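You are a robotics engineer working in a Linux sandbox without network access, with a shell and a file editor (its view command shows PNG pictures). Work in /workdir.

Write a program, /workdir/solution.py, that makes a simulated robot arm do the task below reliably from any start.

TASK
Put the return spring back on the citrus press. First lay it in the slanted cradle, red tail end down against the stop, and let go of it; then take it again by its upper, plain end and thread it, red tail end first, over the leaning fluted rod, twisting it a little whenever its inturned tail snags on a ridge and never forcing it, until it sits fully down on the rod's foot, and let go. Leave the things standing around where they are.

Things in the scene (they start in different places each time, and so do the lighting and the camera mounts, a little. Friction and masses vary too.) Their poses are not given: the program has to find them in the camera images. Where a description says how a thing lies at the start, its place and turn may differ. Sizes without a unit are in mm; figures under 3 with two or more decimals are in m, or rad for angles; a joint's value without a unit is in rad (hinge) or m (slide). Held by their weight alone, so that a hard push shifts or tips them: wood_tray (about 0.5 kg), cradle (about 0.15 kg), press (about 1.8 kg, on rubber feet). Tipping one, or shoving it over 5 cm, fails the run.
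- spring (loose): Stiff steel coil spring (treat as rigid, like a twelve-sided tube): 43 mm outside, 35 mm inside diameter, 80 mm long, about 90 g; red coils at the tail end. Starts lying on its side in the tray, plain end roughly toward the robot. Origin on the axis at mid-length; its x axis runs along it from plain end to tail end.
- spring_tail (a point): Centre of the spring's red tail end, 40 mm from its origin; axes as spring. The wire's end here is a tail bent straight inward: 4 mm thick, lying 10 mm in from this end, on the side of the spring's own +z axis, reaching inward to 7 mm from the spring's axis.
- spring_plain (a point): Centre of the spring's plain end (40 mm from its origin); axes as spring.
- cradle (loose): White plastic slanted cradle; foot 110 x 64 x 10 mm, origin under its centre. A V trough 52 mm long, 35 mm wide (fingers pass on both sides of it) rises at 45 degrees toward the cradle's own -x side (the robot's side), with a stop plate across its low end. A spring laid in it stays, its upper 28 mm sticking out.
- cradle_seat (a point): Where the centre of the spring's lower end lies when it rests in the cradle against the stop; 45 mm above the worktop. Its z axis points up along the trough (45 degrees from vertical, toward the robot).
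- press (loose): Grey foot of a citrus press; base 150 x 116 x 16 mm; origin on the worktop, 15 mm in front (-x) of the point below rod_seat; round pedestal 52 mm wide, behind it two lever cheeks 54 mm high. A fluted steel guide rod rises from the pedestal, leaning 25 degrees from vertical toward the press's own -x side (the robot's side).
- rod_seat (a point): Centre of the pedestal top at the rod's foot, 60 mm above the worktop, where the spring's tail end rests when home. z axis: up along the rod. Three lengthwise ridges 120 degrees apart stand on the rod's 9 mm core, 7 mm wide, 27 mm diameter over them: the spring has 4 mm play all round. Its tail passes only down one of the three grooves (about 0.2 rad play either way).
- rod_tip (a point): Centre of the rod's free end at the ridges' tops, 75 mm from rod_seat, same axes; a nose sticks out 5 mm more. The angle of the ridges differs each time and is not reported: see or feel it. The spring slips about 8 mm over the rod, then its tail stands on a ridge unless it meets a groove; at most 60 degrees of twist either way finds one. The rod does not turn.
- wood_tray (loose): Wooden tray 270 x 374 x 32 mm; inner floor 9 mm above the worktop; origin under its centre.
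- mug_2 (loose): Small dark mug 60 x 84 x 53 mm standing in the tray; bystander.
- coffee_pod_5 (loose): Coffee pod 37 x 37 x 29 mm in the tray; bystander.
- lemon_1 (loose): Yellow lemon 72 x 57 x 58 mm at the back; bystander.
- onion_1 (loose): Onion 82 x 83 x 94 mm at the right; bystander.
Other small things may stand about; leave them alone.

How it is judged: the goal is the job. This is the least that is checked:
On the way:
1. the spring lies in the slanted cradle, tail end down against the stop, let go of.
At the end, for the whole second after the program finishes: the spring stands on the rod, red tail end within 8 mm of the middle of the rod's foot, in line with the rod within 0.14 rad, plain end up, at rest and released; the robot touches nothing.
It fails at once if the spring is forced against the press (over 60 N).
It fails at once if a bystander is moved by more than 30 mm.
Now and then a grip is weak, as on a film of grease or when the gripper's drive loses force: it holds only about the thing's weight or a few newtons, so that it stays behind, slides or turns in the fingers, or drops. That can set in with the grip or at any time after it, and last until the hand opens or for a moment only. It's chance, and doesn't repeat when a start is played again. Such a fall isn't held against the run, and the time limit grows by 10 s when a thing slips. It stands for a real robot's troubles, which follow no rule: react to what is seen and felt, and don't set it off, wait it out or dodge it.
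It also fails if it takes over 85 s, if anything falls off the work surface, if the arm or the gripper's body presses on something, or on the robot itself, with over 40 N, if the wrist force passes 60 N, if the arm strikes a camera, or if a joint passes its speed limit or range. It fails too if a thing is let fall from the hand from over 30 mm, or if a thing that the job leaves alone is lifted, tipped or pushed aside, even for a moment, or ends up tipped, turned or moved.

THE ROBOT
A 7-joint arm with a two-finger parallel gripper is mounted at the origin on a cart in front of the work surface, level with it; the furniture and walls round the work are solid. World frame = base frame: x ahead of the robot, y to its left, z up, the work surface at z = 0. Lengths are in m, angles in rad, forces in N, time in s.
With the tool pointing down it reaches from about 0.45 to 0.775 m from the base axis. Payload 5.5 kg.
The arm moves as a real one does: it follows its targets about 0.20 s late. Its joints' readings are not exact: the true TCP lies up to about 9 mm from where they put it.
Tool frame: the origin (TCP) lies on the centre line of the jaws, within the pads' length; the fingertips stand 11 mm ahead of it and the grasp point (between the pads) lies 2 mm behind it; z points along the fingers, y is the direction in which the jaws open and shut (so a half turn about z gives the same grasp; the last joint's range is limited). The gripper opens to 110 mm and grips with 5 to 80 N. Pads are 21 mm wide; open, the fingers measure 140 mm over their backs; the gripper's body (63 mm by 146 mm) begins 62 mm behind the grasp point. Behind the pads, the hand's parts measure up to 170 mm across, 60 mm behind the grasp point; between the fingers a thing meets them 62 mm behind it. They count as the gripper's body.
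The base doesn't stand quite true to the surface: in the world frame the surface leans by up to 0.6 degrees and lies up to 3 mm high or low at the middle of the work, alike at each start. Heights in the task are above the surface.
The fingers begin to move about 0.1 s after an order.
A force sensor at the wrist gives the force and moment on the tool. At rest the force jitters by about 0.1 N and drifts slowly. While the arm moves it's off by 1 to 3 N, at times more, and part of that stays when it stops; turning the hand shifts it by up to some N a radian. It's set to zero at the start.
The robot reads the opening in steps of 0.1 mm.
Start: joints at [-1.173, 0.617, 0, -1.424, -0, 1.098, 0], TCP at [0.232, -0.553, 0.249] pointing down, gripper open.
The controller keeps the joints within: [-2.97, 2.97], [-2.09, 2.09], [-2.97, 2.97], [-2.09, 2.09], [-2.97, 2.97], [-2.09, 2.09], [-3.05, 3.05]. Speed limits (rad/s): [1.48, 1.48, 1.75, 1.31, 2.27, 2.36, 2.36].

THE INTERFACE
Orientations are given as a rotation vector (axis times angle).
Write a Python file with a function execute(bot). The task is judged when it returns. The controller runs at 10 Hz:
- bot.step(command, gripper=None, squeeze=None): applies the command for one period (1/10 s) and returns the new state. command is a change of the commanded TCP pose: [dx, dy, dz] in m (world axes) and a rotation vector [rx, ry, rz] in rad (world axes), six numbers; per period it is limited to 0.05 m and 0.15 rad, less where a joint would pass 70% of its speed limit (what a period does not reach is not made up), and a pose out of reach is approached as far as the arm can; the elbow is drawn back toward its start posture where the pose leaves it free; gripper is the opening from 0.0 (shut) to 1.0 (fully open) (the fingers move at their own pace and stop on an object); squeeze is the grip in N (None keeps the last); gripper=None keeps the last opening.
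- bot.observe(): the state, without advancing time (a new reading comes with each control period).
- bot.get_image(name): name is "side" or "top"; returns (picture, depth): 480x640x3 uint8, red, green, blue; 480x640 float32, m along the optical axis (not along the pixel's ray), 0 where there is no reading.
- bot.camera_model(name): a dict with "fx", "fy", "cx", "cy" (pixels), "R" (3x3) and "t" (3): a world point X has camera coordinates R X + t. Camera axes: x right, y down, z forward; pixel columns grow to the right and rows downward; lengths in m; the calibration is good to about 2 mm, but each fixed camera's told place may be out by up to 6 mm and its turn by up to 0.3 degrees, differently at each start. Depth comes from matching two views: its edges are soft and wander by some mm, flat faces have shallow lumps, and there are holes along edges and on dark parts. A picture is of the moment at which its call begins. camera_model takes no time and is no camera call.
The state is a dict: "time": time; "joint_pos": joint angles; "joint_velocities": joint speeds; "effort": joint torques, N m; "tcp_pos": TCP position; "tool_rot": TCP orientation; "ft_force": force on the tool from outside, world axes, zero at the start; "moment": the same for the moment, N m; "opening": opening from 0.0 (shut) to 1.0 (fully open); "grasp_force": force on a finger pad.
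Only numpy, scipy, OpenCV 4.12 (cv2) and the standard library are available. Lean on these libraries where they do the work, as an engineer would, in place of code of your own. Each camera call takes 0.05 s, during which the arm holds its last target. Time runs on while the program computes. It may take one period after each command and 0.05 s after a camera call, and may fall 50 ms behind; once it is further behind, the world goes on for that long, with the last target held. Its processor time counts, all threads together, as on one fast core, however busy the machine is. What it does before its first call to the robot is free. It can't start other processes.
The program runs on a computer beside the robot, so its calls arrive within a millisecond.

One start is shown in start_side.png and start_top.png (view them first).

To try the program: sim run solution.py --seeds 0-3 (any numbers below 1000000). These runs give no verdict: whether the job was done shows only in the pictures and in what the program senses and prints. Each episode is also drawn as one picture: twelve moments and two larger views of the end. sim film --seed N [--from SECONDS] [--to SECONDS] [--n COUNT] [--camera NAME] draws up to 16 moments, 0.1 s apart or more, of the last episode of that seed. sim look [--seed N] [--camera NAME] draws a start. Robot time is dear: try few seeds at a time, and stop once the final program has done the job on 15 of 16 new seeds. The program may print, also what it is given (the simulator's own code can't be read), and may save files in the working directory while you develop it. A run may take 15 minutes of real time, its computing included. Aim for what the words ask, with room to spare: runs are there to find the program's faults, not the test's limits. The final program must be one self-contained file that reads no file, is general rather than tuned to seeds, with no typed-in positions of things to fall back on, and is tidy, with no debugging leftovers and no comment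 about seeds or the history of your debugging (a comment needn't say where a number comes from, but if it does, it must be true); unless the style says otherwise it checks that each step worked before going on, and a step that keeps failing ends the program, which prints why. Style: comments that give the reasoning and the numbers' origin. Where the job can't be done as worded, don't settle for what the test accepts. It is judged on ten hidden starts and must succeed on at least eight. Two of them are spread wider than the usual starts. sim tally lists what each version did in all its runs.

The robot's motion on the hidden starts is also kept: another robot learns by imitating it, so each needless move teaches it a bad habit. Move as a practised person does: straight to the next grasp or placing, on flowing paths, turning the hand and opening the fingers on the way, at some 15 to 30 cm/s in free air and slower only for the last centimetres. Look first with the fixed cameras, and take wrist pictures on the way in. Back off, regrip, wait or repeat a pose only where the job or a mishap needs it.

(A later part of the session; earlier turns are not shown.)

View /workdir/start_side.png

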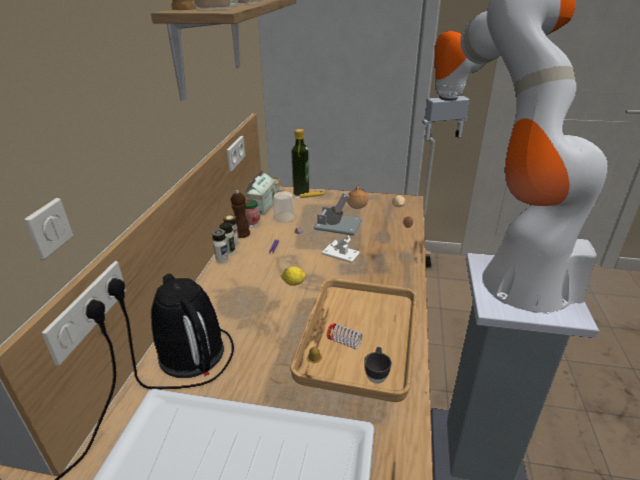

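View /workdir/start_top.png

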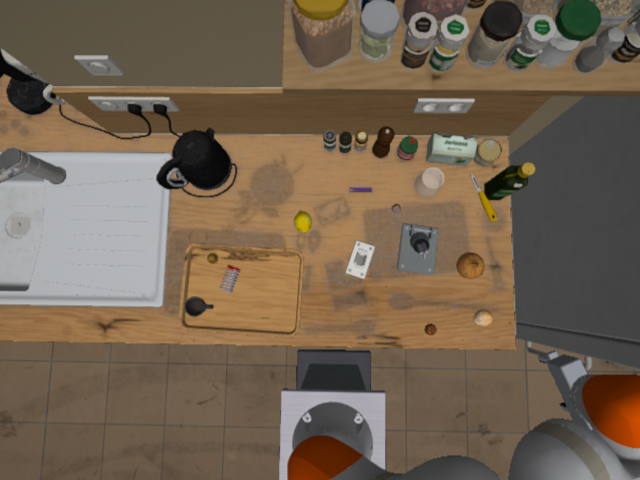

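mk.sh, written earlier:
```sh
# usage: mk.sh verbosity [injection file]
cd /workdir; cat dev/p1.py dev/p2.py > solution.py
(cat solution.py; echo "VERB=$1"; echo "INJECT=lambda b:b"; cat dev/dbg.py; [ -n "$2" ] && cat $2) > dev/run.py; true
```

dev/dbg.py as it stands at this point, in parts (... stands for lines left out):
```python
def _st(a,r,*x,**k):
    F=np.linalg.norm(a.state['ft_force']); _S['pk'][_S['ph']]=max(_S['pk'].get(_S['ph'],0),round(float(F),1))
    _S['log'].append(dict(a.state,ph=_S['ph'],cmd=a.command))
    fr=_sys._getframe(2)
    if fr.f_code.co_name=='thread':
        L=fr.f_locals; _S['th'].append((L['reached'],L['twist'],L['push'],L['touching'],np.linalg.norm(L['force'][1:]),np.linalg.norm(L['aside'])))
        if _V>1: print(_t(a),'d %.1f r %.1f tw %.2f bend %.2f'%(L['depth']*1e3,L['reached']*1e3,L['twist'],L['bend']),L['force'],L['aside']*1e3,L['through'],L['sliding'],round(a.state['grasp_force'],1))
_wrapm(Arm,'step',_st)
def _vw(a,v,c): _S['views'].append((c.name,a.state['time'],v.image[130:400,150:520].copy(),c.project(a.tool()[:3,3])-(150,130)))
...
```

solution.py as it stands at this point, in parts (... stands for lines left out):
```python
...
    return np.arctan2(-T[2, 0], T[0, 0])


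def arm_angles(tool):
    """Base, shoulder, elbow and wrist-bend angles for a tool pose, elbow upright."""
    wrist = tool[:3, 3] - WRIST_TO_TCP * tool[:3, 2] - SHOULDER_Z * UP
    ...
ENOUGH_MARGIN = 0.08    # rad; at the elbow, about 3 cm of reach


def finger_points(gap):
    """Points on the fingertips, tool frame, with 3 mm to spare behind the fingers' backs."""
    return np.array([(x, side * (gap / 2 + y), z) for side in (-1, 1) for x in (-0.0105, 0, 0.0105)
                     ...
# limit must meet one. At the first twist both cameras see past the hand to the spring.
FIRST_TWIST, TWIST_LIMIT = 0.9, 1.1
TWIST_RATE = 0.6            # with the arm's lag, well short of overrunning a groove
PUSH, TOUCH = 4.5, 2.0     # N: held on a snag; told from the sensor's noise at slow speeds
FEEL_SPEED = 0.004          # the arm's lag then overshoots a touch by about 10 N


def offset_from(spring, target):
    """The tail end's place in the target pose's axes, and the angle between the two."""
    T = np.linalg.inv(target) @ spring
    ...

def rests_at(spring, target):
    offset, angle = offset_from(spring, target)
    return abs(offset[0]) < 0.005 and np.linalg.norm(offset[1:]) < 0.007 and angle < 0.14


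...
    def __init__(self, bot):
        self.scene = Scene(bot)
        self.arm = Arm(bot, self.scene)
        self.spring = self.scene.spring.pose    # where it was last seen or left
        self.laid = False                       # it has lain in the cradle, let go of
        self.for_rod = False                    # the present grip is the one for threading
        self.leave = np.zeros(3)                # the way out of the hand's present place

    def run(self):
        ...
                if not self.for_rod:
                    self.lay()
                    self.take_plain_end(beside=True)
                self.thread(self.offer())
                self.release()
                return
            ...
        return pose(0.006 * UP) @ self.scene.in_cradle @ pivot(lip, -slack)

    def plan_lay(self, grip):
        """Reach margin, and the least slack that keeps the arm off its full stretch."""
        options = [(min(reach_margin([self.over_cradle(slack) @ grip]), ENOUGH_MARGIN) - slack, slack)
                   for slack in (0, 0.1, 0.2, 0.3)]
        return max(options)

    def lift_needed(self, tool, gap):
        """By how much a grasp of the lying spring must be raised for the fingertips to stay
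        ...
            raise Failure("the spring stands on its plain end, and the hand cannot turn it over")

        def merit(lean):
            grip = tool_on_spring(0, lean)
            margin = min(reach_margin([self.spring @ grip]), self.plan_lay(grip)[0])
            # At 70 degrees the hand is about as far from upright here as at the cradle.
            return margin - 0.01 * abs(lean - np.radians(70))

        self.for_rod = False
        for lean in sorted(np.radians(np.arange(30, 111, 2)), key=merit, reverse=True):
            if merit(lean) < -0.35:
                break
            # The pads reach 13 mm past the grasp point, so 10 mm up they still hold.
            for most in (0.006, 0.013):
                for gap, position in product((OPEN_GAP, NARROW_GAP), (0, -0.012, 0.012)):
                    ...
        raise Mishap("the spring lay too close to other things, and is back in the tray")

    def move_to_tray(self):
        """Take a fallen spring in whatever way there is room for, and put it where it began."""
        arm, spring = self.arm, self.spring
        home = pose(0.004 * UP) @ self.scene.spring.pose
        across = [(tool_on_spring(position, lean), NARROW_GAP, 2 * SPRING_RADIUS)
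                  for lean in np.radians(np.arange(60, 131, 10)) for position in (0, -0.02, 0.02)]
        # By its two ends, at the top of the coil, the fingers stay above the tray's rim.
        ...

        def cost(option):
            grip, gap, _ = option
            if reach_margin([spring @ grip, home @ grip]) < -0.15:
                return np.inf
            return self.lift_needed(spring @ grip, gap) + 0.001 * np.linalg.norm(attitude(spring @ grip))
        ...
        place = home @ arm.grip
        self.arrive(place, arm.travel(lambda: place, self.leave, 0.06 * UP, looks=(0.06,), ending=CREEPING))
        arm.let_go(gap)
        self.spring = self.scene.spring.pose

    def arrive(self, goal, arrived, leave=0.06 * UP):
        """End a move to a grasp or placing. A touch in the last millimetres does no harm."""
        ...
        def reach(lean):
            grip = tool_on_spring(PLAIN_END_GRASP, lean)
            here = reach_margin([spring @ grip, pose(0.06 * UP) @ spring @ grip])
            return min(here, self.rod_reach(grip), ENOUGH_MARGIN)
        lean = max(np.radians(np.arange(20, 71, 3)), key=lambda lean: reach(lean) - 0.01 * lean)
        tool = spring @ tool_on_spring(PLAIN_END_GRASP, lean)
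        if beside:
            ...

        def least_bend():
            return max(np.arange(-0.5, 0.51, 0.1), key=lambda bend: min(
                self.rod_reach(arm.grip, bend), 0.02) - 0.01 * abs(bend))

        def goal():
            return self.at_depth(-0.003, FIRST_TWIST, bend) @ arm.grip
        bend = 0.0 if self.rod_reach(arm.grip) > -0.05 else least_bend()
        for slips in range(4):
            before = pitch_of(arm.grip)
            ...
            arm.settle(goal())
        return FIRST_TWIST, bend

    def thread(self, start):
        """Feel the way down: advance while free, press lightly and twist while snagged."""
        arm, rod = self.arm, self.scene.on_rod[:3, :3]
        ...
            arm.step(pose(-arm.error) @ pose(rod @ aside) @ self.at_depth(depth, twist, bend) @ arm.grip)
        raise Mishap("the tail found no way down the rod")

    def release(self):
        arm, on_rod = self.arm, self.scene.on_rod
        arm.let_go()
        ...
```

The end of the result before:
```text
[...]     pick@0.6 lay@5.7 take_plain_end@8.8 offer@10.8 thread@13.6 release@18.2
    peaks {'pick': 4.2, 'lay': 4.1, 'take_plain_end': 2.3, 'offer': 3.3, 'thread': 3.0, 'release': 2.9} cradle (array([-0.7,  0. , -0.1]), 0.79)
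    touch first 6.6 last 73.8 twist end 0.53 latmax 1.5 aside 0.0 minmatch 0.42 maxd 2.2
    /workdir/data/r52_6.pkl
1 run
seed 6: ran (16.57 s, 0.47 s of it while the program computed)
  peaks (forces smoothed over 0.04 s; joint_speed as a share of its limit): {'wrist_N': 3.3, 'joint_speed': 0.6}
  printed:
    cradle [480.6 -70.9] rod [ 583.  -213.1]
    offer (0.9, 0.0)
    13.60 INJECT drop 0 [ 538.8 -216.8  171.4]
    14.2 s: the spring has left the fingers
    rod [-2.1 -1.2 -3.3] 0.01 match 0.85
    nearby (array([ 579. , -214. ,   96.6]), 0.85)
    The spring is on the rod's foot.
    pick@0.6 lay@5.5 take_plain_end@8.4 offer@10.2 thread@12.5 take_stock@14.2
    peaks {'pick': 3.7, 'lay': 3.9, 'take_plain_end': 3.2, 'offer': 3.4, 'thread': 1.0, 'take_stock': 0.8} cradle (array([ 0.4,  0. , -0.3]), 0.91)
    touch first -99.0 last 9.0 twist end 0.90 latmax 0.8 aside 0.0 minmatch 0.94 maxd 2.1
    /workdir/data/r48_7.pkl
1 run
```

```bash
cd /workdir; python3 - <<'E'
s=open('dev/p2.py').read()
def rep(a,b):
    global s
    assert a in s,a
    s=s.replace(a,b)
a=s.index("def arm_angles");b=s.index("def finger_points")
s=s[:a]+'''def wrist_of(tool):
    """The wrist's centre, from the shoulder."""
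    return tool[:3, 3] - WRIST_TO_TCP * tool[:3, 2] - SHOULDER_Z * UP


def arm_angles(tool):
    """Base, shoulder, elbow and wrist-bend angles for a tool pose, elbow upright."""
    wrist = wrist_of(tool)
    span, base = np.linalg.norm(wrist), np.arctan2(wrist[1], wrist[0])
    elbow = np.arccos(np.clip(
        (span ** 2 - UPPER_ARM ** 2 - FOREARM ** 2) / (2 * UPPER_ARM * FOREARM), -1, 1))
    shoulder = np.arccos(wrist[2] / span) - np.arctan2(
        FOREARM * np.sin(elbow), UPPER_ARM + FOREARM * np.cos(elbow))
    x, _, z = tool[:3, 2] @ (yaw(base) @ pitch(shoulder + elbow))[:3, :3]
    return np.array([base, shoulder, elbow, np.copysign(np.arccos(min(z, 1)), x)])


def reach_margin(tools):
    """Room left in the arm's reach: 1 is ample for all these poses, below 0 is out of reach."""
    margins = [1.0]
    for tool in tools:
        base, _, elbow, bend = arm_angles(tool)
        heading = wrap(np.arctan2(-tool[0, 1], tool[1, 1]) - base)
        margins += [
            (2.09 - max(elbow, bend)) / 0.08,   # the joints' limit; 0.08 is 3 cm of reach
            (UPPER_ARM + FOREARM - 0.003 - np.linalg.norm(wrist_of(tool))) / 0.02,
            (bend + 0.05) / 0.33,               # a straight wrist turns badly
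            (2.6 - abs(heading)) / 0.1]         # the last joint also makes up the elbow's swing
    return min(margins)


'''+s[b:]
rep('''        """Reach margin, and the least slack that keeps the arm off its full stretch."""
        options = [(min(reach_margin([self.over_cradle(slack) @ grip]), ENOUGH_MARGIN) - slack, slack)
                   for slack in (0, 0.1, 0.2, 0.3)]
        return max(options)
''','''        """Reach margin (less a charge for slack) and the slack with which to lay it down."""
        return max((reach_margin([self.over_cradle(slack) @ grip]) - 2 * slack, slack)
                   for slack in (0, 0.1, 0.2, 0.3))
''')
rep("return margin - 0.01 * abs(lean - np.radians(70))","return margin - 0.1 * abs(lean - np.radians(70))")
rep('''            if merit(lean) < -0.35:
                break
''','''            grip = tool_on_spring(0, lean)
            if reach_margin([self.spring @ grip, self.over_cradle(self.plan_lay(grip)[1]) @ grip]) < 0:
                continue
''')
rep("home @ grip]) < -0.15:","home @ grip]) < 0.2:")
rep('''        home = pose(0.004 * UP) @ self.scene.spring.pose
''','''        needed = apply(tool_on_spring(0, np.pi / 2), finger_points(OPEN_GAP))
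        spot = max((pose((x, y, 0)) @ self.scene.spring.pose for x, y in product((0, 0.04, -0.04), repeat=2)),
                   key=lambda T: min(self.scene.clearance([T], needed, padded=True), 0))
        home = pose(0.004 * UP) @ spot
''')
rep("        self.spring = self.scene.spring.pose\n\n","        self.spring = spot\n\n")
rep("and put it where it began.","and put it down in the\n        tray, clear of things and turned as it first lay.")
rep("return min(here, self.rod_reach(grip), ENOUGH_MARGIN)","return min(here, self.rod_reach(grip))")
rep("key=lambda lean: reach(lean) - 0.01 * lean)","key=lambda lean: reach(lean) - 0.1 * lean)")
rep("np.arange(20, 71, 3)","np.arange(20, 81, 3)")
rep("self.rod_reach(arm.grip, bend), 0.02) - 0.01 * abs(bend))","self.rod_reach(arm.grip, bend), 0.3) - 0.1 * abs(bend))")
rep("self.rod_reach(arm.grip) > -0.05 else","self.rod_reach(arm.grip) > 0 else")
rep("abs(offset[0]) < 0.005 and","abs(offset[0]) < 0.006 and")
a=s.index("    def thread(self");b=s.index("    def release(self")
s=s[:a]+'''    def thread(self, twist, bend):
        """Feel the way down: advance while free, press lightly and twist while snagged."""
        arm, rod, tip = self.arm, self.scene.on_rod[:3, :3], self.at_depth(0, 0)
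        arm.roll_known = True
        aside = np.array([0.0, *RIM_RETRIES[self.rim_hits % len(RIM_RETRIES)]])
        depth = offset_from(arm.aim() @ np.linalg.inv(arm.grip), tip)[0][0]     # as commanded
        # Depths at which a touch is due, ridge then foot. They are seen to about 2 mm.
        ridge, foot = (SNAG_DEPTH - 0.002, SNAG_DEPTH + 0.002), ROD_LENGTH - 0.004
        bias, speed = arm.state["ft_force"], 0.0
        turning, reversals, twist_periods = -1, 0, 0
        in_groove = sliding = False

        def move_to(depth):
            arm.step(pose(rod @ aside - arm.error) @ self.at_depth(depth, twist, bend) @ arm.grip)

        for _ in range(200):
            force = (arm.state["ft_force"] - bias) @ rod
            push, reached = -force[0], offset_from(arm.held(), tip)[0][0]
            # Speed adds to the sensor's error, and the rod's flank to the drag.
            firmness = 2.0 if speed > 0.015 or (in_groove and depth < foot) else 1.0
            touching = push > firmness * TOUCH
            if not touching and reached < 0.003:
                bias = bias + 0.4 * (arm.state["ft_force"] - bias)

            # A weak grip gives way before any push is felt, so the camera watches too.
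            if not touching and reached > SNAG_DEPTH + 0.002 and (sliding or depth < foot - 0.002):
                grip = arm.seen_grip([arm.view(self.scene.side)], np.arange(-2, 3) * 0.005, [0])
                slid = 0 if grip is None else grip[0, 3] - arm.grip[0, 3]
                if sliding or abs(slid) > 0.004:
                    arm.grip = along(slid) @ arm.grip
                    depth, reached, sliding = depth - slid, reached - slid, True
                if arm.grip[0, 3] > 0.008:      # soon the palm would meet the plain end
                    raise Mishap("the spring has slid too far up between the fingers")
            if touching or reached < SNAG_DEPTH + 0.004:
                in_groove = reached > SNAG_DEPTH + 0.010
            else:
                in_groove = True

            # Home: the foot is felt, or the hand has gone on to where it must be.
            if reached > ROD_LENGTH + (-0.006 if touching else -0.001 if sliding else 0.003):
                return move_to(reached - 0.0005)
            if touching and reached < 0.003 and not bend:
                self.rim_hits += 1
                move_to(reached - 0.002)
                raise Mishap("the spring's rim came down on the rod's tip")

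            if touching:
                # Counted from where the spring is, so the arm's lag builds up no force.
                depth, speed = reached + (firmness * PUSH - push) / STIFFNESS, 0.0
                if not in_groove:
                    twist_periods = 3   # runs on a little, from the ridge's edge to mid-groove
                if abs(reached - SNAG_DEPTH) < 0.004:
                    ridge = (reached - 0.001, reached + 0.001)
                    foot = reached + ROD_LENGTH - SNAG_DEPTH - 0.003
            elif in_groove:
                speed = min(FEEL_SPEED + 5 * max(foot - depth, 0), 0.12, speed + 0.04)
            elif bend and reached > 0.005:
                speed = 0.0
            elif sliding:
                speed = FEEL_SPEED
            else:
                speed = (min(FEEL_SPEED + 5 * max(ridge[0] - depth, 0), 0.015)
                         + min(8 * max(reached - ridge[1], 0), 0.015))
            depth += speed * PERIOD

            if bend:
                if touching or reached > 0.005:
                    # The tip now holds the tail end, so the fingers can swing it into line.
                    swing = np.clip(bend, -0.04, 0.04)
                    bend, arm.grip = bend - swing, pivot(arm.grip[:3, 3], swing) @ arm.grip
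            else:
                if not in_groove and (twist_periods or sliding):
                    twist += turning * TWIST_RATE * PERIOD * (1 if touching else 0.7)
                    twist_periods = max(twist_periods - 1, 0)
                    if turning * twist > TWIST_LIMIT:
                        turning, reversals = -turning, reversals + 1
                    if reversals > 2:
                        break
                # Give way to the rod sideways; the tail's friction alone stays below 2.5 N.
                size = np.linalg.norm(force[1:])
                if size > 2.5:
                    aside[1:] += force[1:] / size * min((size - 2.5) / STIFFNESS, 0.0005)
            move_to(depth)
        raise Mishap("the tail found no way down the rod")

'''+s[b:]
rep("self.thread(self.offer())","self.thread(*self.offer())")
rep("PUSH, TOUCH = 4.5, 2.0      # N: held on a snag; told from the sensor's noise at slow speeds" if "PUSH, TOUCH = 4.5, 2.0      #" in s else "PUSH, TOUCH = 4.5, 2.0     # N: held on a snag; told from the sensor's noise at slow speeds","PUSH, TOUCH = 5.5, 2.0      # N: held on a snag; told from the sensor's noise at slow speeds")
rep("def offset_from","# Should the rim miss the rod, the next tries are this far aside; across is seen least well.\nRIM_RETRIES = ((0, 0), (0.003, 0), (-0.003, 0), (0, 0.003), (0, -0.003))\n\n\ndef offset_from")
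s=s.replace("about 10 N\n\n\n# Should","about 10 N\n# Should")
rep("        self.leave = np.zeros(3)                # the way","        self.rim_hits = 0\n        self.leave = np.zeros(3)                # the way")
open('dev/p2.py','w').write(s)
s=open('dev/dbg.py').read()
s=s.replace("L['through']","L['in_groove']").replace("fr=_sys._getframe(2)","fr=_sys._getframe(3)")
open('dev/dbg.py','w').write(s)
E
sh dev/mk.sh 0; sed -n '/^# -* planning/,$p' solution.py
```

```bash
cd /workdir; cat > dev/t4.py <<'E'
import sys; sys.path.insert(0,'.')
from solution import *
rng=np.random.default_rng(0)
class Sc:
    in_cradle=Scene.in_cradle; on_rod=Scene.on_rod
for name,k in(('usual',1),('wide',1.3)):
  R=[]
  for i in range(300):
    u=lambda c,h:c+h*k*rng.uniform(-1,1)
    j=Job.__new__(Job); j.scene=Sc(); j.scene.cradle=pose((u(.555,.11),u(-.16,.15),0),(0,0,u(0,.26))); j.scene.press=pose((u(.57,.1),u(-.16,.21),0),(0,0,u(0,.26)))
    S=pose((u(.535,.09),u(.24,.09),.0305),(0,0,u(0,.8)))
    m1=max(min(reach_margin([S@g]),reach_margin([j.over_cradle(j.plan_lay(g)[1])@g])) for l in np.radians(np.arange(30,111,4)) for g in[tool_on_spring(0,l)])
    m2,l2=max((min(reach_margin([j.scene.in_cradle@g]),j.rod_reach(g)),-l) for l in np.radians(np.arange(20,81,3)) for g in[tool_on_spring(PLAIN_END_GRASP,l)])
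    R.append((m1,m2,-l2,np.hypot(*S[:2,3]),np.hypot(*j.scene.cradle[:2,3]),np.hypot(*j.scene.press[:2,3])))
  R=np.array(R); print(name,(R[:,:2]<0).mean(0),(R[:,:2]<.4).mean(0)); print(R[(R[:,:2]<0).any(1)].round(2)[:25])
E
OMP_NUM_THREADS=1 python3 dev/t4.py
```

```text
# ---------------------------------------------------------------------------- planning

def tool_on_spring(position, lean):
    """Tool pose in the spring's frame: grasp point on the axis, `position` toward the
    tail, and the fingers pointing `lean` away from the tail's direction."""
    return along(position) @ pitch(np.pi / 2 + lean) @ pose((0, 0, GRASP_BACK))


def pitch_of(T):
    return np.arctan2(-T[2, 0], T[0, 0])


def wrist_of(tool):
    """The wrist's centre, from the shoulder."""
    return tool[:3, 3] - WRIST_TO_TCP * tool[:3, 2] - SHOULDER_Z * UP


def arm_angles(tool):
    """Base, shoulder, elbow and wrist-bend angles for a tool pose, elbow upright."""
    wrist = wrist_of(tool)
    span, base = np.linalg.norm(wrist), np.arctan2(wrist[1], wrist[0])
    elbow = np.arccos(np.clip(
        (span ** 2 - UPPER_ARM ** 2 - FOREARM ** 2) / (2 * UPPER_ARM * FOREARM), -1, 1))
    shoulder = np.arccos(wrist[2] / span) - np.arctan2(
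        FOREARM * np.sin(elbow), UPPER_ARM + FOREARM * np.cos(elbow))
    x, _, z = tool[:3, 2] @ (yaw(base) @ pitch(shoulder + elbow))[:3, :3]
    return np.array([base, shoulder, elbow, np.copysign(np.arccos(min(z, 1)), x)])


def reach_margin(tools):
    """Room left in the arm's reach: 1 is ample for all these poses, below 0 is out of reach."""
    margins = [1.0]
    for tool in tools:
        base, _, elbow, bend = arm_angles(tool)
        heading = wrap(np.arctan2(-tool[0, 1], tool[1, 1]) - base)
        margins += [
            (2.09 - max(elbow, bend)) / 0.08,   # the joints' limit; 0.08 is 3 cm of reach
            (UPPER_ARM + FOREARM - 0.003 - np.linalg.norm(wrist_of(tool))) / 0.02,
            (bend + 0.05) / 0.33,               # a straight wrist turns badly
            (2.6 - abs(heading)) / 0.1]         # the last joint also makes up the elbow's swing
    return min(margins)


def finger_points(gap):
    """Points on the fingertips, tool frame, with 3 mm to spare behind the fingers' backs."""
    return np.array([(x, side * (gap / 2 + y), z) for side in (-1, 1) for x in (-0.0105, 0, 0.0105)
                     for y in (0, 0.006, 0.012, 0.018) for z in (0.011, -0.01)])


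# Points on the hand's body, at its largest sizes from the task, and round the wrist.
BODY_POINTS = np.array(
    [(x, y, -0.062) for x in np.linspace(-0.032, 0.032, 6) for y in np.linspace(-0.085, 0.085, 15)]
    + [(x, y, z) for x in (-0.032, 0.032) for y in np.linspace(-0.073, 0.073, 11) for z in (-0.1, -0.135)]
    + [(0.08 * np.cos(a), 0.08 * np.sin(a), -0.22) for a in np.arange(12) * np.pi / 6])


def attitude(tool):
    """Heading, relative to the direction from the base, and two tilts; nil is straight down."""
    angles = Rotation.from_matrix((tool @ pitch(np.pi))[:3, :3]).as_euler("ZYX")
    angles[0] = wrap(angles[0] - np.arctan2(tool[1, 3], tool[0, 3]))
    return angles


def polar(point):
    return np.array([np.hypot(*point[:2]), np.arctan2(point[1], point[0]), point[2]])


def curve(start, goal, leave, arrive, rise):
    """Tool poses along one smooth curve: straight out by `leave`, round the robot's base
    with the middle raised by `rise`, and straight in from `arrive`."""
    a, b = start[:3, 3], goal[:3, 3]
    r, angle, z = np.linspace(polar(a + leave), polar(b + arrive), 5).T
    middle = np.c_[r * np.cos(angle), r * np.sin(angle), z + rise * np.array([0, 1, 1, 1, 0])]
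    if not np.any(leave):
        middle = middle[1:]
    controls = np.vstack([a, middle, b + arrive / 2, b])
    knots = np.r_[0, 0, np.linspace(0, 1, len(controls) - 1), 1, 1]
    P = BSpline(knots, controls, 2)(np.linspace(0, 1, 90))
    # The hand turns on the way, but not within the first and last few centimetres.
    s = np.r_[0, np.cumsum(np.linalg.norm(np.diff(P, axis=0), axis=1))]
    first, last = 0.4 * np.linalg.norm(leave), s[-1] - 0.5 * np.linalg.norm(arrive)
    u = np.clip((s - first) / (last - first), 0, 1)
    u = (u + u * u * (3 - 2 * u)) / 2
    angles = attitude(start) + u[:, None] * (attitude(goal) - attitude(start))
    angles[:, 0] += np.arctan2(P[:, 1], P[:, 0])
    tools = np.tile(np.eye(4), (len(P), 1, 1))
    tools[:, :3, :3], tools[:, :3, 3] = Rotation.from_euler("ZYX", angles).as_matrix(), P
    return tools @ pitch(np.pi)


def clear_curve(scene, start, goal, leave, arrive, points):
    """The lowest curve on which the points pass 2 cm from everything, or else the roomiest.

    Its straight ends are exempt, as they lead out of and into contact.
    """
    tight = []
    for rise in np.arange(0, 0.19, 0.02):
        tools = curve(start, goal, leave, arrive, rise)
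        free = [T for T in tools[::2]
                if np.linalg.norm(T[:3, 3] - start[:3, 3]) > max(np.linalg.norm(leave), 0.03)
                and np.linalg.norm(T[:3, 3] - goal[:3, 3]) > np.linalg.norm(arrive)]
        if not free or scene.clearance(free, points, padded=True) > 0.02:
            return tools
        tight.append((min(scene.clearance(free, points), 0.03), -rise, tools))
    room, _, tools = max(tight, key=lambda option: option[:2])
    if room < 0.003:
        raise Failure("no clear way for the hand")
    return tools


def blend(a, b, share):
    """The pose that share of the way from a to b."""
    T = pose(turn=share * rotvec(b @ np.linalg.inv(a))) @ a
    T[:3, 3] = a[:3, 3] + share * (b[:3, 3] - a[:3, 3])
    return T


PERIOD = 0.1
SPEED, TURN_SPEED = 0.29, 1.0
# For the joints of arm_angles. The controller cuts a command short at 70 % of a limit;
# the base gets the most room, as it also turns for the elbow's sideways swing.
JOINT_SPEEDS = np.array([0.37, 0.5, 0.5, 0.5]) * (1.48, 1.48, 1.31, 2.36)


# Ways to end a move: the final speed, and the distance for which it is kept.
BRISK, GENTLE, CREEPING = (0.12, 0.0), (0.02, 0.0), (0.010, 0.025)


def timed(tools, ending):
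    """One pose per period along the path, and the distance left at each."""
    lengths = np.linalg.norm(np.diff(tools[:, :3, 3], axis=0), axis=1)
    turns = Rotation.from_matrix(tools[1:, :3, :3] @ tools[:-1, :3, :3].transpose(0, 2, 1)).magnitude()
    joints = abs(np.diff([arm_angles(T) for T in tools], axis=0)) / JOINT_SPEEDS
    left = np.r_[np.cumsum(lengths[::-1])[::-1], 0]
    speed = np.minimum(SPEED, ending[0] + 3.5 * np.maximum(left[1:] - ending[1], 0))
    quickest = np.r_[0, np.cumsum(np.max(
        [lengths / speed, turns / TURN_SPEED, joints.max(1), 1e-6 + 0 * turns], axis=0))]
    # Averaging over four periods eases the start, the stop and each change of pace.
    clock = np.clip(np.arange(-2, quickest[-1] / PERIOD + 4) * PERIOD, 0, quickest[-1])
    smooth = np.r_[0, np.cumsum(lengths + 0.1 * turns + 1e-9)]
    gone = np.convolve(np.interp(clock, quickest, smooth), np.ones(4) / 4, "valid")
    index = np.interp(gone, smooth, np.arange(len(tools)))
    return [(blend(tools[i], tools[i + 1], k - i), np.interp(k, np.arange(len(left)), left))
            for k in index for i in [min(int(k), len(tools) - 2)]]


# ------------------------------------------------------------------------------ the arm

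OPEN_GAP = 0.068    # 12 mm to spare on either side of the spring
NARROW_GAP = 0.054  # 5 mm, for a spring that lies close to something
SQUEEZE = 20.0      # ample for 0.9 N of spring, yet it lets the spring slide rather than be forced
BUMP = 8.0          # N; well above the 1 to 3 N that the sensor is off by on the move
STIFFNESS = 13000.0     # N/m of the arm, measured against the rod
# The arm's lag, fitted to its motion: 0.084 s of delay, then a 0.106 s time constant.
# It shows the mean of the commands given at these ages.
LAG_AGES = 0.084 - 0.106 * np.log(np.arange(0.5, 20) / 20)


class Arm:
    """Moves the hand to poses in the table frame, and keeps track of what it holds."""

    def __init__(self, bot, scene):
        self.bot, self.scene = bot, scene
        self.state = bot.observe()
        self.command = reported_tool(self.state)    # in the arm's own frame
        self.times, self.commands = [self.state["time"]], [self.command]
        self.error, self.error_spread = np.zeros(3), 0.010
        self.grip = None                            # the tool's pose in the held spring's frame
        self.roll = scene.spring.roll
        self.roll_known = True                      # a fallen spring's is seen less surely

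    def gap(self):
        return self.state["opening"] * FULL_OPENING

    def tool(self):
        return pose(self.error) @ reported_tool(self.state)

    def aim(self):
        return pose(self.error) @ self.command

    def held(self):
        return self.tool() @ np.linalg.inv(self.grip)

    def step(self, target, gap=None):
        """One period toward a pose in the arm's own frame."""
        change = np.r_[target[:3, 3] - self.command[:3, 3],
                       rotvec(target @ np.linalg.inv(self.command))]
        self.state = self.bot.step(change, None if gap is None else gap / FULL_OPENING, SQUEEZE)
        self.times = self.times[-20:] + [self.state["time"] - PERIOD + 1e-4, self.state["time"]]
        self.commands = self.commands[-20:] + [self.command, target]
        self.command = target
        self.keep_in_step()
        if self.grip is not None and self.gap() < 0.036:
            self.grip = None
            raise Mishap("the spring has left the fingers")

    def keep_in_step(self):
        """Commands are changes, and the controller drops what it cannot do in a period.

        So if the arm is not where its lag would put it, the books are corrected, and the
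        next step makes up the loss. The lag is known less well the faster the arm moves.
        """
        commands = np.array(self.commands)
        due = make_interp_spline(self.times, commands, k=1)(
            np.maximum(self.times[-1] - LAG_AGES, self.times[0])).mean(0)
        actual = reported_tool(self.state)
        shift, turn = (actual - due)[:3, 3], rotvec(actual @ np.linalg.inv(due))
        pace = np.linalg.norm(self.state["joint_velocities"])
        if (np.linalg.norm(shift) > 0.0008 + 0.003 * pace
                or np.linalg.norm(turn) > 0.004 + 0.02 * pace):
            commands[:, :3, :3] = pose(turn=turn)[:3, :3] @ commands[:, :3, :3]
            commands[:, :3, 3] += shift
            self.commands, self.command = list(commands), commands[-1]

    def wait(self, periods, gap=None):
        """Stay, but give way to any force that is more than a light touch."""
        for _ in range(periods):
            force = self.state["ft_force"]
            pressed = np.linalg.norm(force) > BUMP
            self.step(pose(force / STIFFNESS) @ reported_tool(self.state) if pressed
                      else self.command, gap)

    def follow(self, tools, goal=None, looks=(), check=None, gap=None, ending=GENTLE):
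        """Run along a path; returns False if the hand was stopped by a touch.

        At each distance from the end in `looks`, a picture is taken with each camera, one
        a period so that the arm keeps moving, and handed to `check`. Whatever that changes
        in the arm's error or in goal() is blended into the rest of the path.
        """
        plan = timed(pose(-self.error) @ tools, ending)
        end = aim = plan[-1][0]
        looks, views = list(looks), []
        for number, (T, left) in enumerate(plan):
            if goal:
                aim = blend(aim, pose(-self.error) @ goal(), max(0.35, 1 / (len(plan) - number)))
            target = aim @ np.linalg.inv(end) @ T
            target[:3, 3] = T[:3, 3] + aim[:3, 3] - end[:3, 3]
            before = np.linalg.norm(self.state["ft_force"])
            self.step(target, gap)
            if np.linalg.norm(self.state["ft_force"]) > max(BUMP, before + 1):
                self.wait(3)
                return False
            if views or (looks and left < looks[0]):
                views.append(self.view(self.scene.cameras[len(views)]))
                if len(views) == 2:
                    self.see_hand(views)
                    if check:
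                        check(views)
                    looks, views = looks[1:], []
        return True

    def straight(self, goal, **options):
        start = self.aim()
        return self.follow(np.array([blend(start, goal(), u) for u in np.linspace(0, 1, 30)]),
                           goal, **options)

    def shift(self, offset, **options):
        goal = pose(offset) @ self.aim()
        return self.straight(lambda: goal, ending=BRISK, **options)

    def travel(self, goal, leave, arrive, **options):
        points = np.vstack([BODY_POINTS, finger_points(max(self.gap(), OPEN_GAP))])
        if self.grip is not None:
            points = np.vstack([points, apply(np.linalg.inv(self.grip), SPRING_HULL)])
        path = clear_curve(self.scene, self.aim(), goal(), leave, arrive, points)
        return self.follow(path, goal, **options)

    def settle(self, goal):
        """Let the lagging arm arrive, or come to rest on what it touches first."""
        for _ in range(10):
            if np.linalg.norm(self.state["ft_force"]) > BUMP:
                return self.wait(2)
            self.step(pose(-self.error) @ goal)
            miss = np.linalg.inv(goal) @ self.tool()
            if np.linalg.norm(miss[:3, 3]) < 0.003 and np.linalg.norm(rotvec(miss)) < 0.06:
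                return
        raise Failure("the arm cannot reach the pose it needs")

    def close_on(self, spring, width):
        for period in range(10):
            before = self.gap()
            self.wait(1, 0)
            if period >= 2 and before - self.gap() < 0.001:
                break
        if abs(self.gap() - width) > 0.004:
            raise Mishap(f"the fingers closed to {self.gap() * 1000:.0f} mm, not on the spring")
        self.grip = np.linalg.inv(spring) @ self.tool()
        if width < 2 * SPRING_HALF:     # the pads have centred it and squared it to themselves
            self.grip = pose(self.grip[:3, 3] * (1, 0, 1)) @ pitch(pitch_of(self.grip))

    def let_go(self, gap=OPEN_GAP):
        self.grip = None
        self.wait(2, gap)

    def view(self, camera):
        return View(camera, *self.bot.get_image(camera.name), self.state)

    def see_hand(self, views):
        self.error, self.error_spread = fit_hand(views, self.error, self.error_spread), 0.003

    def look(self):
        """Both cameras' views, with the arm at rest."""
        views = [self.view(camera) for camera in self.scene.cameras]
        self.see_hand(views)
        return views

    def seen_grip(self, views, slides, turns):
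        """The grip as the views show it, also trying the spring slid and turned by these."""
        tool = pose(self.error) @ views[-1].tool
        expected = tool @ np.linalg.inv(self.grip)
        others = [expected @ pivot(self.grip[:3, 3], turn) @ along(slide)
                  for slide in slides for turn in turns]
        other = likeliest(views[-1:], self.error, others, self.roll, tool)[0]
        seen = Sighting(views, self.error, expected, self.roll, HELD, tool)
        rival = Sighting(views, self.error, other, self.roll, SLIPPED, tool)
< truncated lines 316-477 >
...         return self.lift_needed(spring @ grip, gap) + 0.001 * np.linalg.norm(attitude(spring @ grip))
        grip, gap, width = best = min(across + endwise, key=cost)
        if cost(best) > 0.012:
            raise Failure("the spring lies where the hand cannot take it")
        lift = pose(min(self.lift_needed(spring @ grip, gap), 0.006) * UP)
        self.reach_for(lift @ spring @ grip, gap, cramped=True)
        arm.close_on(spring, width)
        place = home @ arm.grip
        self.arrive(place, arm.travel(lambda: place, self.leave, 0.06 * UP, looks=(0.06,), ending=CREEPING))
        arm.let_go(gap)
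        self.spring = spot

    def arrive(self, goal, arrived, leave=0.06 * UP):
        """End a move to a grasp or placing. A touch in the last millimetres does no harm."""
        arm, self.leave = self.arm, leave
        if arrived:
            arm.settle(goal)
        elif np.linalg.norm((arm.tool() - goal)[:3, 3]) > 0.007:
            raise Mishap("the hand met something on its way down")

    def lay(self):
        """Lower the spring straight down into the corner between trough and stop."""
        arm = self.arm
        for _ in range(4):
            place = self.over_cradle(self.plan_lay(arm.grip)[1])
            try:
                arrived = arm.travel(lambda: place @ arm.grip, self.leave, 0.06 * UP,
                                     looks=(0.09, 0.035), check=arm.check_grip)
                break
            except Slip as slip:
                print(f"{arm.state['time']:.1f} s: {slip}")
                self.leave = np.zeros(3)
        else:
            raise Mishap("the spring keeps slipping over the cradle")
        self.leave = 0.06 * UP
        if arrived:
            arm.settle(place @ arm.grip)
        elif np.linalg.norm((arm.held() - place)[:3, 3]) > 0.010:
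            raise Mishap("the spring met something on its way to the cradle")
        arm.let_go()
        self.spring = self.scene.in_cradle

    # ---- from the cradle to the rod

    def at_depth(self, depth, twist, bend=0.0):
        """The spring with its tail end on the rod's axis, `depth` past the tip."""
        return self.scene.on_rod @ along(depth - ROD_LENGTH) @ roll(twist) @ pivot(TAIL_END, bend)

    def rod_reach(self, grip, bend=0.0):
        return reach_margin([self.at_depth(depth, twist, bend) @ grip for depth in (-0.03, ROD_LENGTH)
                             for twist in np.linspace(FIRST_TWIST, -TWIST_LIMIT, 5)])

    def check_cradle(self, views):
        seen = Sighting(views, self.arm.error, self.spring, self.arm.roll, HELD)
        if seen.match < TRUE_MATCH or not rests_at(seen.pose, self.scene.in_cradle):
            raise Mishap("the spring is not seen lying against the cradle's stop")
        self.laid, self.arm.roll = True, seen.roll

    def take_plain_end(self, beside):
        """Take the upper end, as nearly in line with the spring as the arm can reach.

        Right after laying it down the open fingers are still `beside` the spring, and
        need only swing up along it.
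        """
        arm, spring = self.arm, self.spring

        def reach(lean):
            grip = tool_on_spring(PLAIN_END_GRASP, lean)
            here = reach_margin([spring @ grip, pose(0.06 * UP) @ spring @ grip])
            return min(here, self.rod_reach(grip))
        lean = max(np.radians(np.arange(20, 81, 3)), key=lambda lean: reach(lean) - 0.1 * lean)
        tool = spring @ tool_on_spring(PLAIN_END_GRASP, lean)
        if beside:
            arrived = arm.straight(lambda: tool, looks=(0.016,), check=self.check_cradle, ending=BRISK)
        else:
            arrived = arm.travel(lambda: tool, self.leave, -0.05 * tool[:3, 2], looks=(0.04,), gap=OPEN_GAP)
        self.for_rod = self.laid
        self.arrive(tool, arrived)
        arm.close_on(spring, 2 * SPRING_RADIUS)

    def offer(self):
        """Bring the tail end to the rod's tip. Returns the twist, and the bend by which a
        spring that has turned in the fingers is still out of line with the rod."""
        arm, axis = self.arm, self.scene.on_rod[:3, 0]
        offset, _ = offset_from(arm.held(), self.at_depth(0, 0))
        if offset[0] > 0.004 and np.linalg.norm(offset[1:]) < 0.008:    # already over the rod
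            T = np.linalg.inv(self.scene.on_rod) @ arm.held()
            return np.arctan2(T[2, 1], T[1, 1]), 0.0

        def least_bend():
            return max(np.arange(-0.5, 0.51, 0.1), key=lambda bend: min(
                self.rod_reach(arm.grip, bend), 0.3) - 0.1 * abs(bend))

        def goal():
            return self.at_depth(-0.003, FIRST_TWIST, bend) @ arm.grip
        bend = 0.0 if self.rod_reach(arm.grip) > 0 else least_bend()
        for slips in range(4):
            before = pitch_of(arm.grip)
            try:
                arrived = arm.travel(goal, self.leave, -0.04 * axis, looks=(0.06, 0.025),
                                     check=arm.check_grip)
                break
            except Slip as slip:
                print(f"{arm.state['time']:.1f} s: {slip}")
                # The hand makes up for a first turn. A second means that the spring
                # swings freely, and turning the hand would not help.
                bend = bend - wrap(pitch_of(arm.grip) - before) if slips else least_bend()
                bend, self.leave = np.clip(bend, -0.5, 0.5), np.zeros(3)
        else:
            raise Mishap("the spring keeps slipping over the rod")
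        self.leave = -0.04 * axis
        if not arrived:
            raise Mishap("the spring met something on its way to the rod")
        if np.linalg.norm(np.cross((arm.tool() - goal())[:3, 3], axis)) > 0.002:
            arm.settle(goal())
        return FIRST_TWIST, bend

    def thread(self, twist, bend):
        """Feel the way down: advance while free, press lightly and twist while snagged."""
        arm, rod, tip = self.arm, self.scene.on_rod[:3, :3], self.at_depth(0, 0)
        arm.roll_known = True
        aside = np.array([0.0, *RIM_RETRIES[self.rim_hits % len(RIM_RETRIES)]])
        depth = offset_from(arm.aim() @ np.linalg.inv(arm.grip), tip)[0][0]     # as commanded
        # Depths at which a touch is due, ridge then foot. They are seen to about 2 mm.
        ridge, foot = (SNAG_DEPTH - 0.002, SNAG_DEPTH + 0.002), ROD_LENGTH - 0.004
        bias, speed = arm.state["ft_force"], 0.0
        turning, reversals, twist_periods = -1, 0, 0
        in_groove = sliding = False

        def move_to(depth):
            arm.step(pose(rod @ aside - arm.error) @ self.at_depth(depth, twist, bend) @ arm.grip)

        for _ in range(200):
            force = (arm.state["ft_force"] - bias) @ rod
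            push, reached = -force[0], offset_from(arm.held(), tip)[0][0]
            # Speed adds to the sensor's error, and the rod's flank to the drag.
            firmness = 2.0 if speed > 0.015 or (in_groove and depth < foot) else 1.0
            touching = push > firmness * TOUCH
            if not touching and reached < 0.003:
                bias = bias + 0.4 * (arm.state["ft_force"] - bias)

            # A weak grip gives way before any push is felt, so the camera watches too.
            if not touching and reached > SNAG_DEPTH + 0.002 and (sliding or depth < foot - 0.002):
                grip = arm.seen_grip([arm.view(self.scene.side)], np.arange(-2, 3) * 0.005, [0])
                slid = 0 if grip is None else grip[0, 3] - arm.grip[0, 3]
                if sliding or abs(slid) > 0.004:
                    arm.grip = along(slid) @ arm.grip
                    depth, reached, sliding = depth - slid, reached - slid, True
                if arm.grip[0, 3] > 0.008:      # soon the palm would meet the plain end
                    raise Mishap("the spring has slid too far up between the fingers")
            if touching or reached < SNAG_DEPTH + 0.004:
                in_groove = reached > SNAG_DEPTH + 0.010
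            else:
                in_groove = True

            # Home: the foot is felt, or the hand has gone on to where it must be.
            if reached > ROD_LENGTH + (-0.006 if touching else -0.001 if sliding else 0.003):
                return move_to(reached - 0.0005)
            if touching and reached < 0.003 and not bend:
                self.rim_hits += 1
                move_to(reached - 0.002)
                raise Mishap("the spring's rim came down on the rod's tip")

            if touching:
                # Counted from where the spring is, so the arm's lag builds up no force.
                depth, speed = reached + (firmness * PUSH - push) / STIFFNESS, 0.0
                if not in_groove:
                    twist_periods = 3   # runs on a little, from the ridge's edge to mid-groove
                if abs(reached - SNAG_DEPTH) < 0.004:
                    ridge = (reached - 0.001, reached + 0.001)
                    foot = reached + ROD_LENGTH - SNAG_DEPTH - 0.003
            elif in_groove:
                speed = min(FEEL_SPEED + 5 * max(foot - depth, 0), 0.12, speed + 0.04)
            elif bend and reached > 0.005:
                speed = 0.0
            elif sliding:
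                speed = FEEL_SPEED
            else:
                speed = (min(FEEL_SPEED + 5 * max(ridge[0] - depth, 0), 0.015)
                         + min(8 * max(reached - ridge[1], 0), 0.015))
            depth += speed * PERIOD

            if bend:
                if touching or reached > 0.005:
                    # The tip now holds the tail end, so the fingers can swing it into line.
                    swing = np.clip(bend, -0.04, 0.04)
                    bend, arm.grip = bend - swing, pivot(arm.grip[:3, 3], swing) @ arm.grip
            else:
                if not in_groove and (twist_periods or sliding):
                    twist += turning * TWIST_RATE * PERIOD * (1 if touching else 0.7)
                    twist_periods = max(twist_periods - 1, 0)
                    if turning * twist > TWIST_LIMIT:
                        turning, reversals = -turning, reversals + 1
                    if reversals > 2:
                        break
                # Give way to the rod sideways; the tail's friction alone stays below 2.5 N.
                size = np.linalg.norm(force[1:])
                if size > 2.5:
                    aside[1:] += force[1:] / size * min((size - 2.5) / STIFFNESS, 0.0005)
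            move_to(depth)
        raise Mishap("the tail found no way down the rod")

    def release(self):
        arm, on_rod = self.arm, self.scene.on_rod
        arm.let_go()
        arm.shift(-0.07 * on_rod[:3, 0])
        self.leave = np.zeros(3)
        arm.wait(1)
        seen = self.scene.search_rod([arm.view(camera) for camera in self.scene.cameras], arm.error)
        if seen.match < TRUE_MATCH or not rests_at(seen.pose, on_rod):
            raise Mishap("the spring is not seen on the rod's foot")

    # ---- after a mishap

    def take_stock(self):
        """Get clear, and find out where the spring is now."""
        arm, scene = self.arm, self.scene
        if arm.grip is not None:
            depth = offset_from(arm.held(), self.at_depth(0, 0))[0]
            if depth[0] > 0 and np.linalg.norm(depth[1:]) < 0.01:
                self.leave = -(depth[0] + 0.02) * scene.on_rod[:3, 0]
            if np.any(self.leave):
                arm.shift(self.leave)
            self.leave = np.zeros(3)
            arm.wait(3)
            if arm.gap() > 0.06:
                raise Failure("the spring, held by its ends, could not be set down in the tray")
            with suppress(Slip):    # the grip is corrected all the same
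                arm.check_grip(arm.look())
            return

        arm.wait(1, max(arm.gap(), OPEN_GAP))
        low = max(0.11, self.spring[2, 3] + 0.07) - arm.aim()[2, 3]
        if low > 0.01:
            arm.shift(-low * arm.aim()[:3, 2])
        self.leave = np.zeros(3)
        seen = self.look_nearby() or self.look_from_aside(1) or self.look_from_aside(-1)
        if seen is None:
            raise Failure("cannot find the spring again")

        # Give the pose a level y axis, for the jaws; an upright spring faces outward.
        axis = seen.pose[:3, 0]
        heading = np.arctan2(*(axis if abs(axis[2]) < 0.97 else seen.pose[:3, 3])[1::-1])
        slope = np.arctan2(-axis[2], axis[:2] @ (np.cos(heading), np.sin(heading)))
        self.spring = pose(seen.pose[:3, 3]) @ yaw(heading) @ pitch(slope)
        turn = np.linalg.inv(self.spring) @ seen.pose
        arm.roll, arm.roll_known = seen.roll + np.arctan2(turn[2, 1], turn[1, 1]), False
        if rests_at(self.spring, scene.in_cradle):
            self.spring, self.laid = scene.in_cradle, True

    def look_nearby(self):
        """The spring if it has stayed where it was taken, or is in the cradle or on the rod.

        These places are known well enough for the side view to tell the rest.
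        """
        arm, scene = self.arm, self.scene
        arm.wait(4)
        views = arm.look()
        found = [best_sighting(views, arm.error, [scene.in_cradle], HELD), scene.search_rod(views, arm.error)]
        if abs(self.spring[2, 0]) < 0.05:
            guesses = [self.spring @ pose((0, y, 0)) for y in (-0.01, 0, 0.01)]
            found.append(best_sighting(views, arm.error, guesses, LYING))
        return best_of([seen for seen in found if seen.match > 0.3 and self.at_rest(seen)])

    def look_from_aside(self, side):
        """Swing the arm out of the top camera's way, to the nearer (1) or other (-1) side."""
        arm, scene = self.arm, self.scene
        spots = red_spots(arm.view(scene.side))
        bearing = polar(spots[0](0.03) if spots else arm.aim()[:3, 3])[1]
        side *= 1 if polar(arm.aim()[:3, 3])[1] > bearing + 0.1 else -1
        lookout = yaw(np.clip(bearing + side * 0.7, -1.15, 1.0)) @ pose((0.55, 0, 0.22)) @ pitch(np.pi)
        arm.travel(lambda: lookout, 0.03 * UP, 0.01 * UP, ending=BRISK)
        arm.wait(2)
        for _ in range(4):
            views = [arm.view(camera) for camera in scene.cameras]
            seen = scene.search(views, arm.error)
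            if seen is None:
                return None
            if self.at_rest(seen):
                # The fall may have knocked the light cradle.
                cradle = fit_base(views[0], *CRADLE)
                if cradle is not None and 0.003 < np.linalg.norm((cradle - scene.cradle)[:3, 3]) < 0.05:
                    scene.cradle = cradle
                    scene.map_heights()
                return seen
        return None

    def at_rest(self, seen):
        arm = self.arm
        arm.wait(2)
        again = Sighting([arm.view(camera) for camera in self.scene.cameras],
                         arm.error, seen.pose, seen.roll, HELD)
        return again.gain > 0.75 * seen.gain


def execute(bot):
    try:
        Job(bot).run()
        print("The spring is on the rod's foot.")
    except Failure as failure:
        print(f"Stopped: {failure}")
```

```text
usual [0.         0.00333333] [0.         0.00333333]
[[ 1.   -0.36  0.61  0.57  0.46  0.75]]
wide [0.00333333 0.02      ] [0.00666667 0.03333333]
[[ 1.   -0.54  0.56  0.55  0.48  0.8 ]
 [ 1.   -0.23  1.29  0.61  0.64  0.53]
 [-0.27  1.    0.61  0.44  0.73  0.55]
 [ 1.   -1.38  0.61  0.62  0.44  0.78]
 [ 1.   -0.87  0.51  0.54  0.48  0.81]
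 [ 1.   -0.74  0.72  0.58  0.42  0.74]
 [ 1.   -0.02  1.4   0.63  0.54  0.49]]
```

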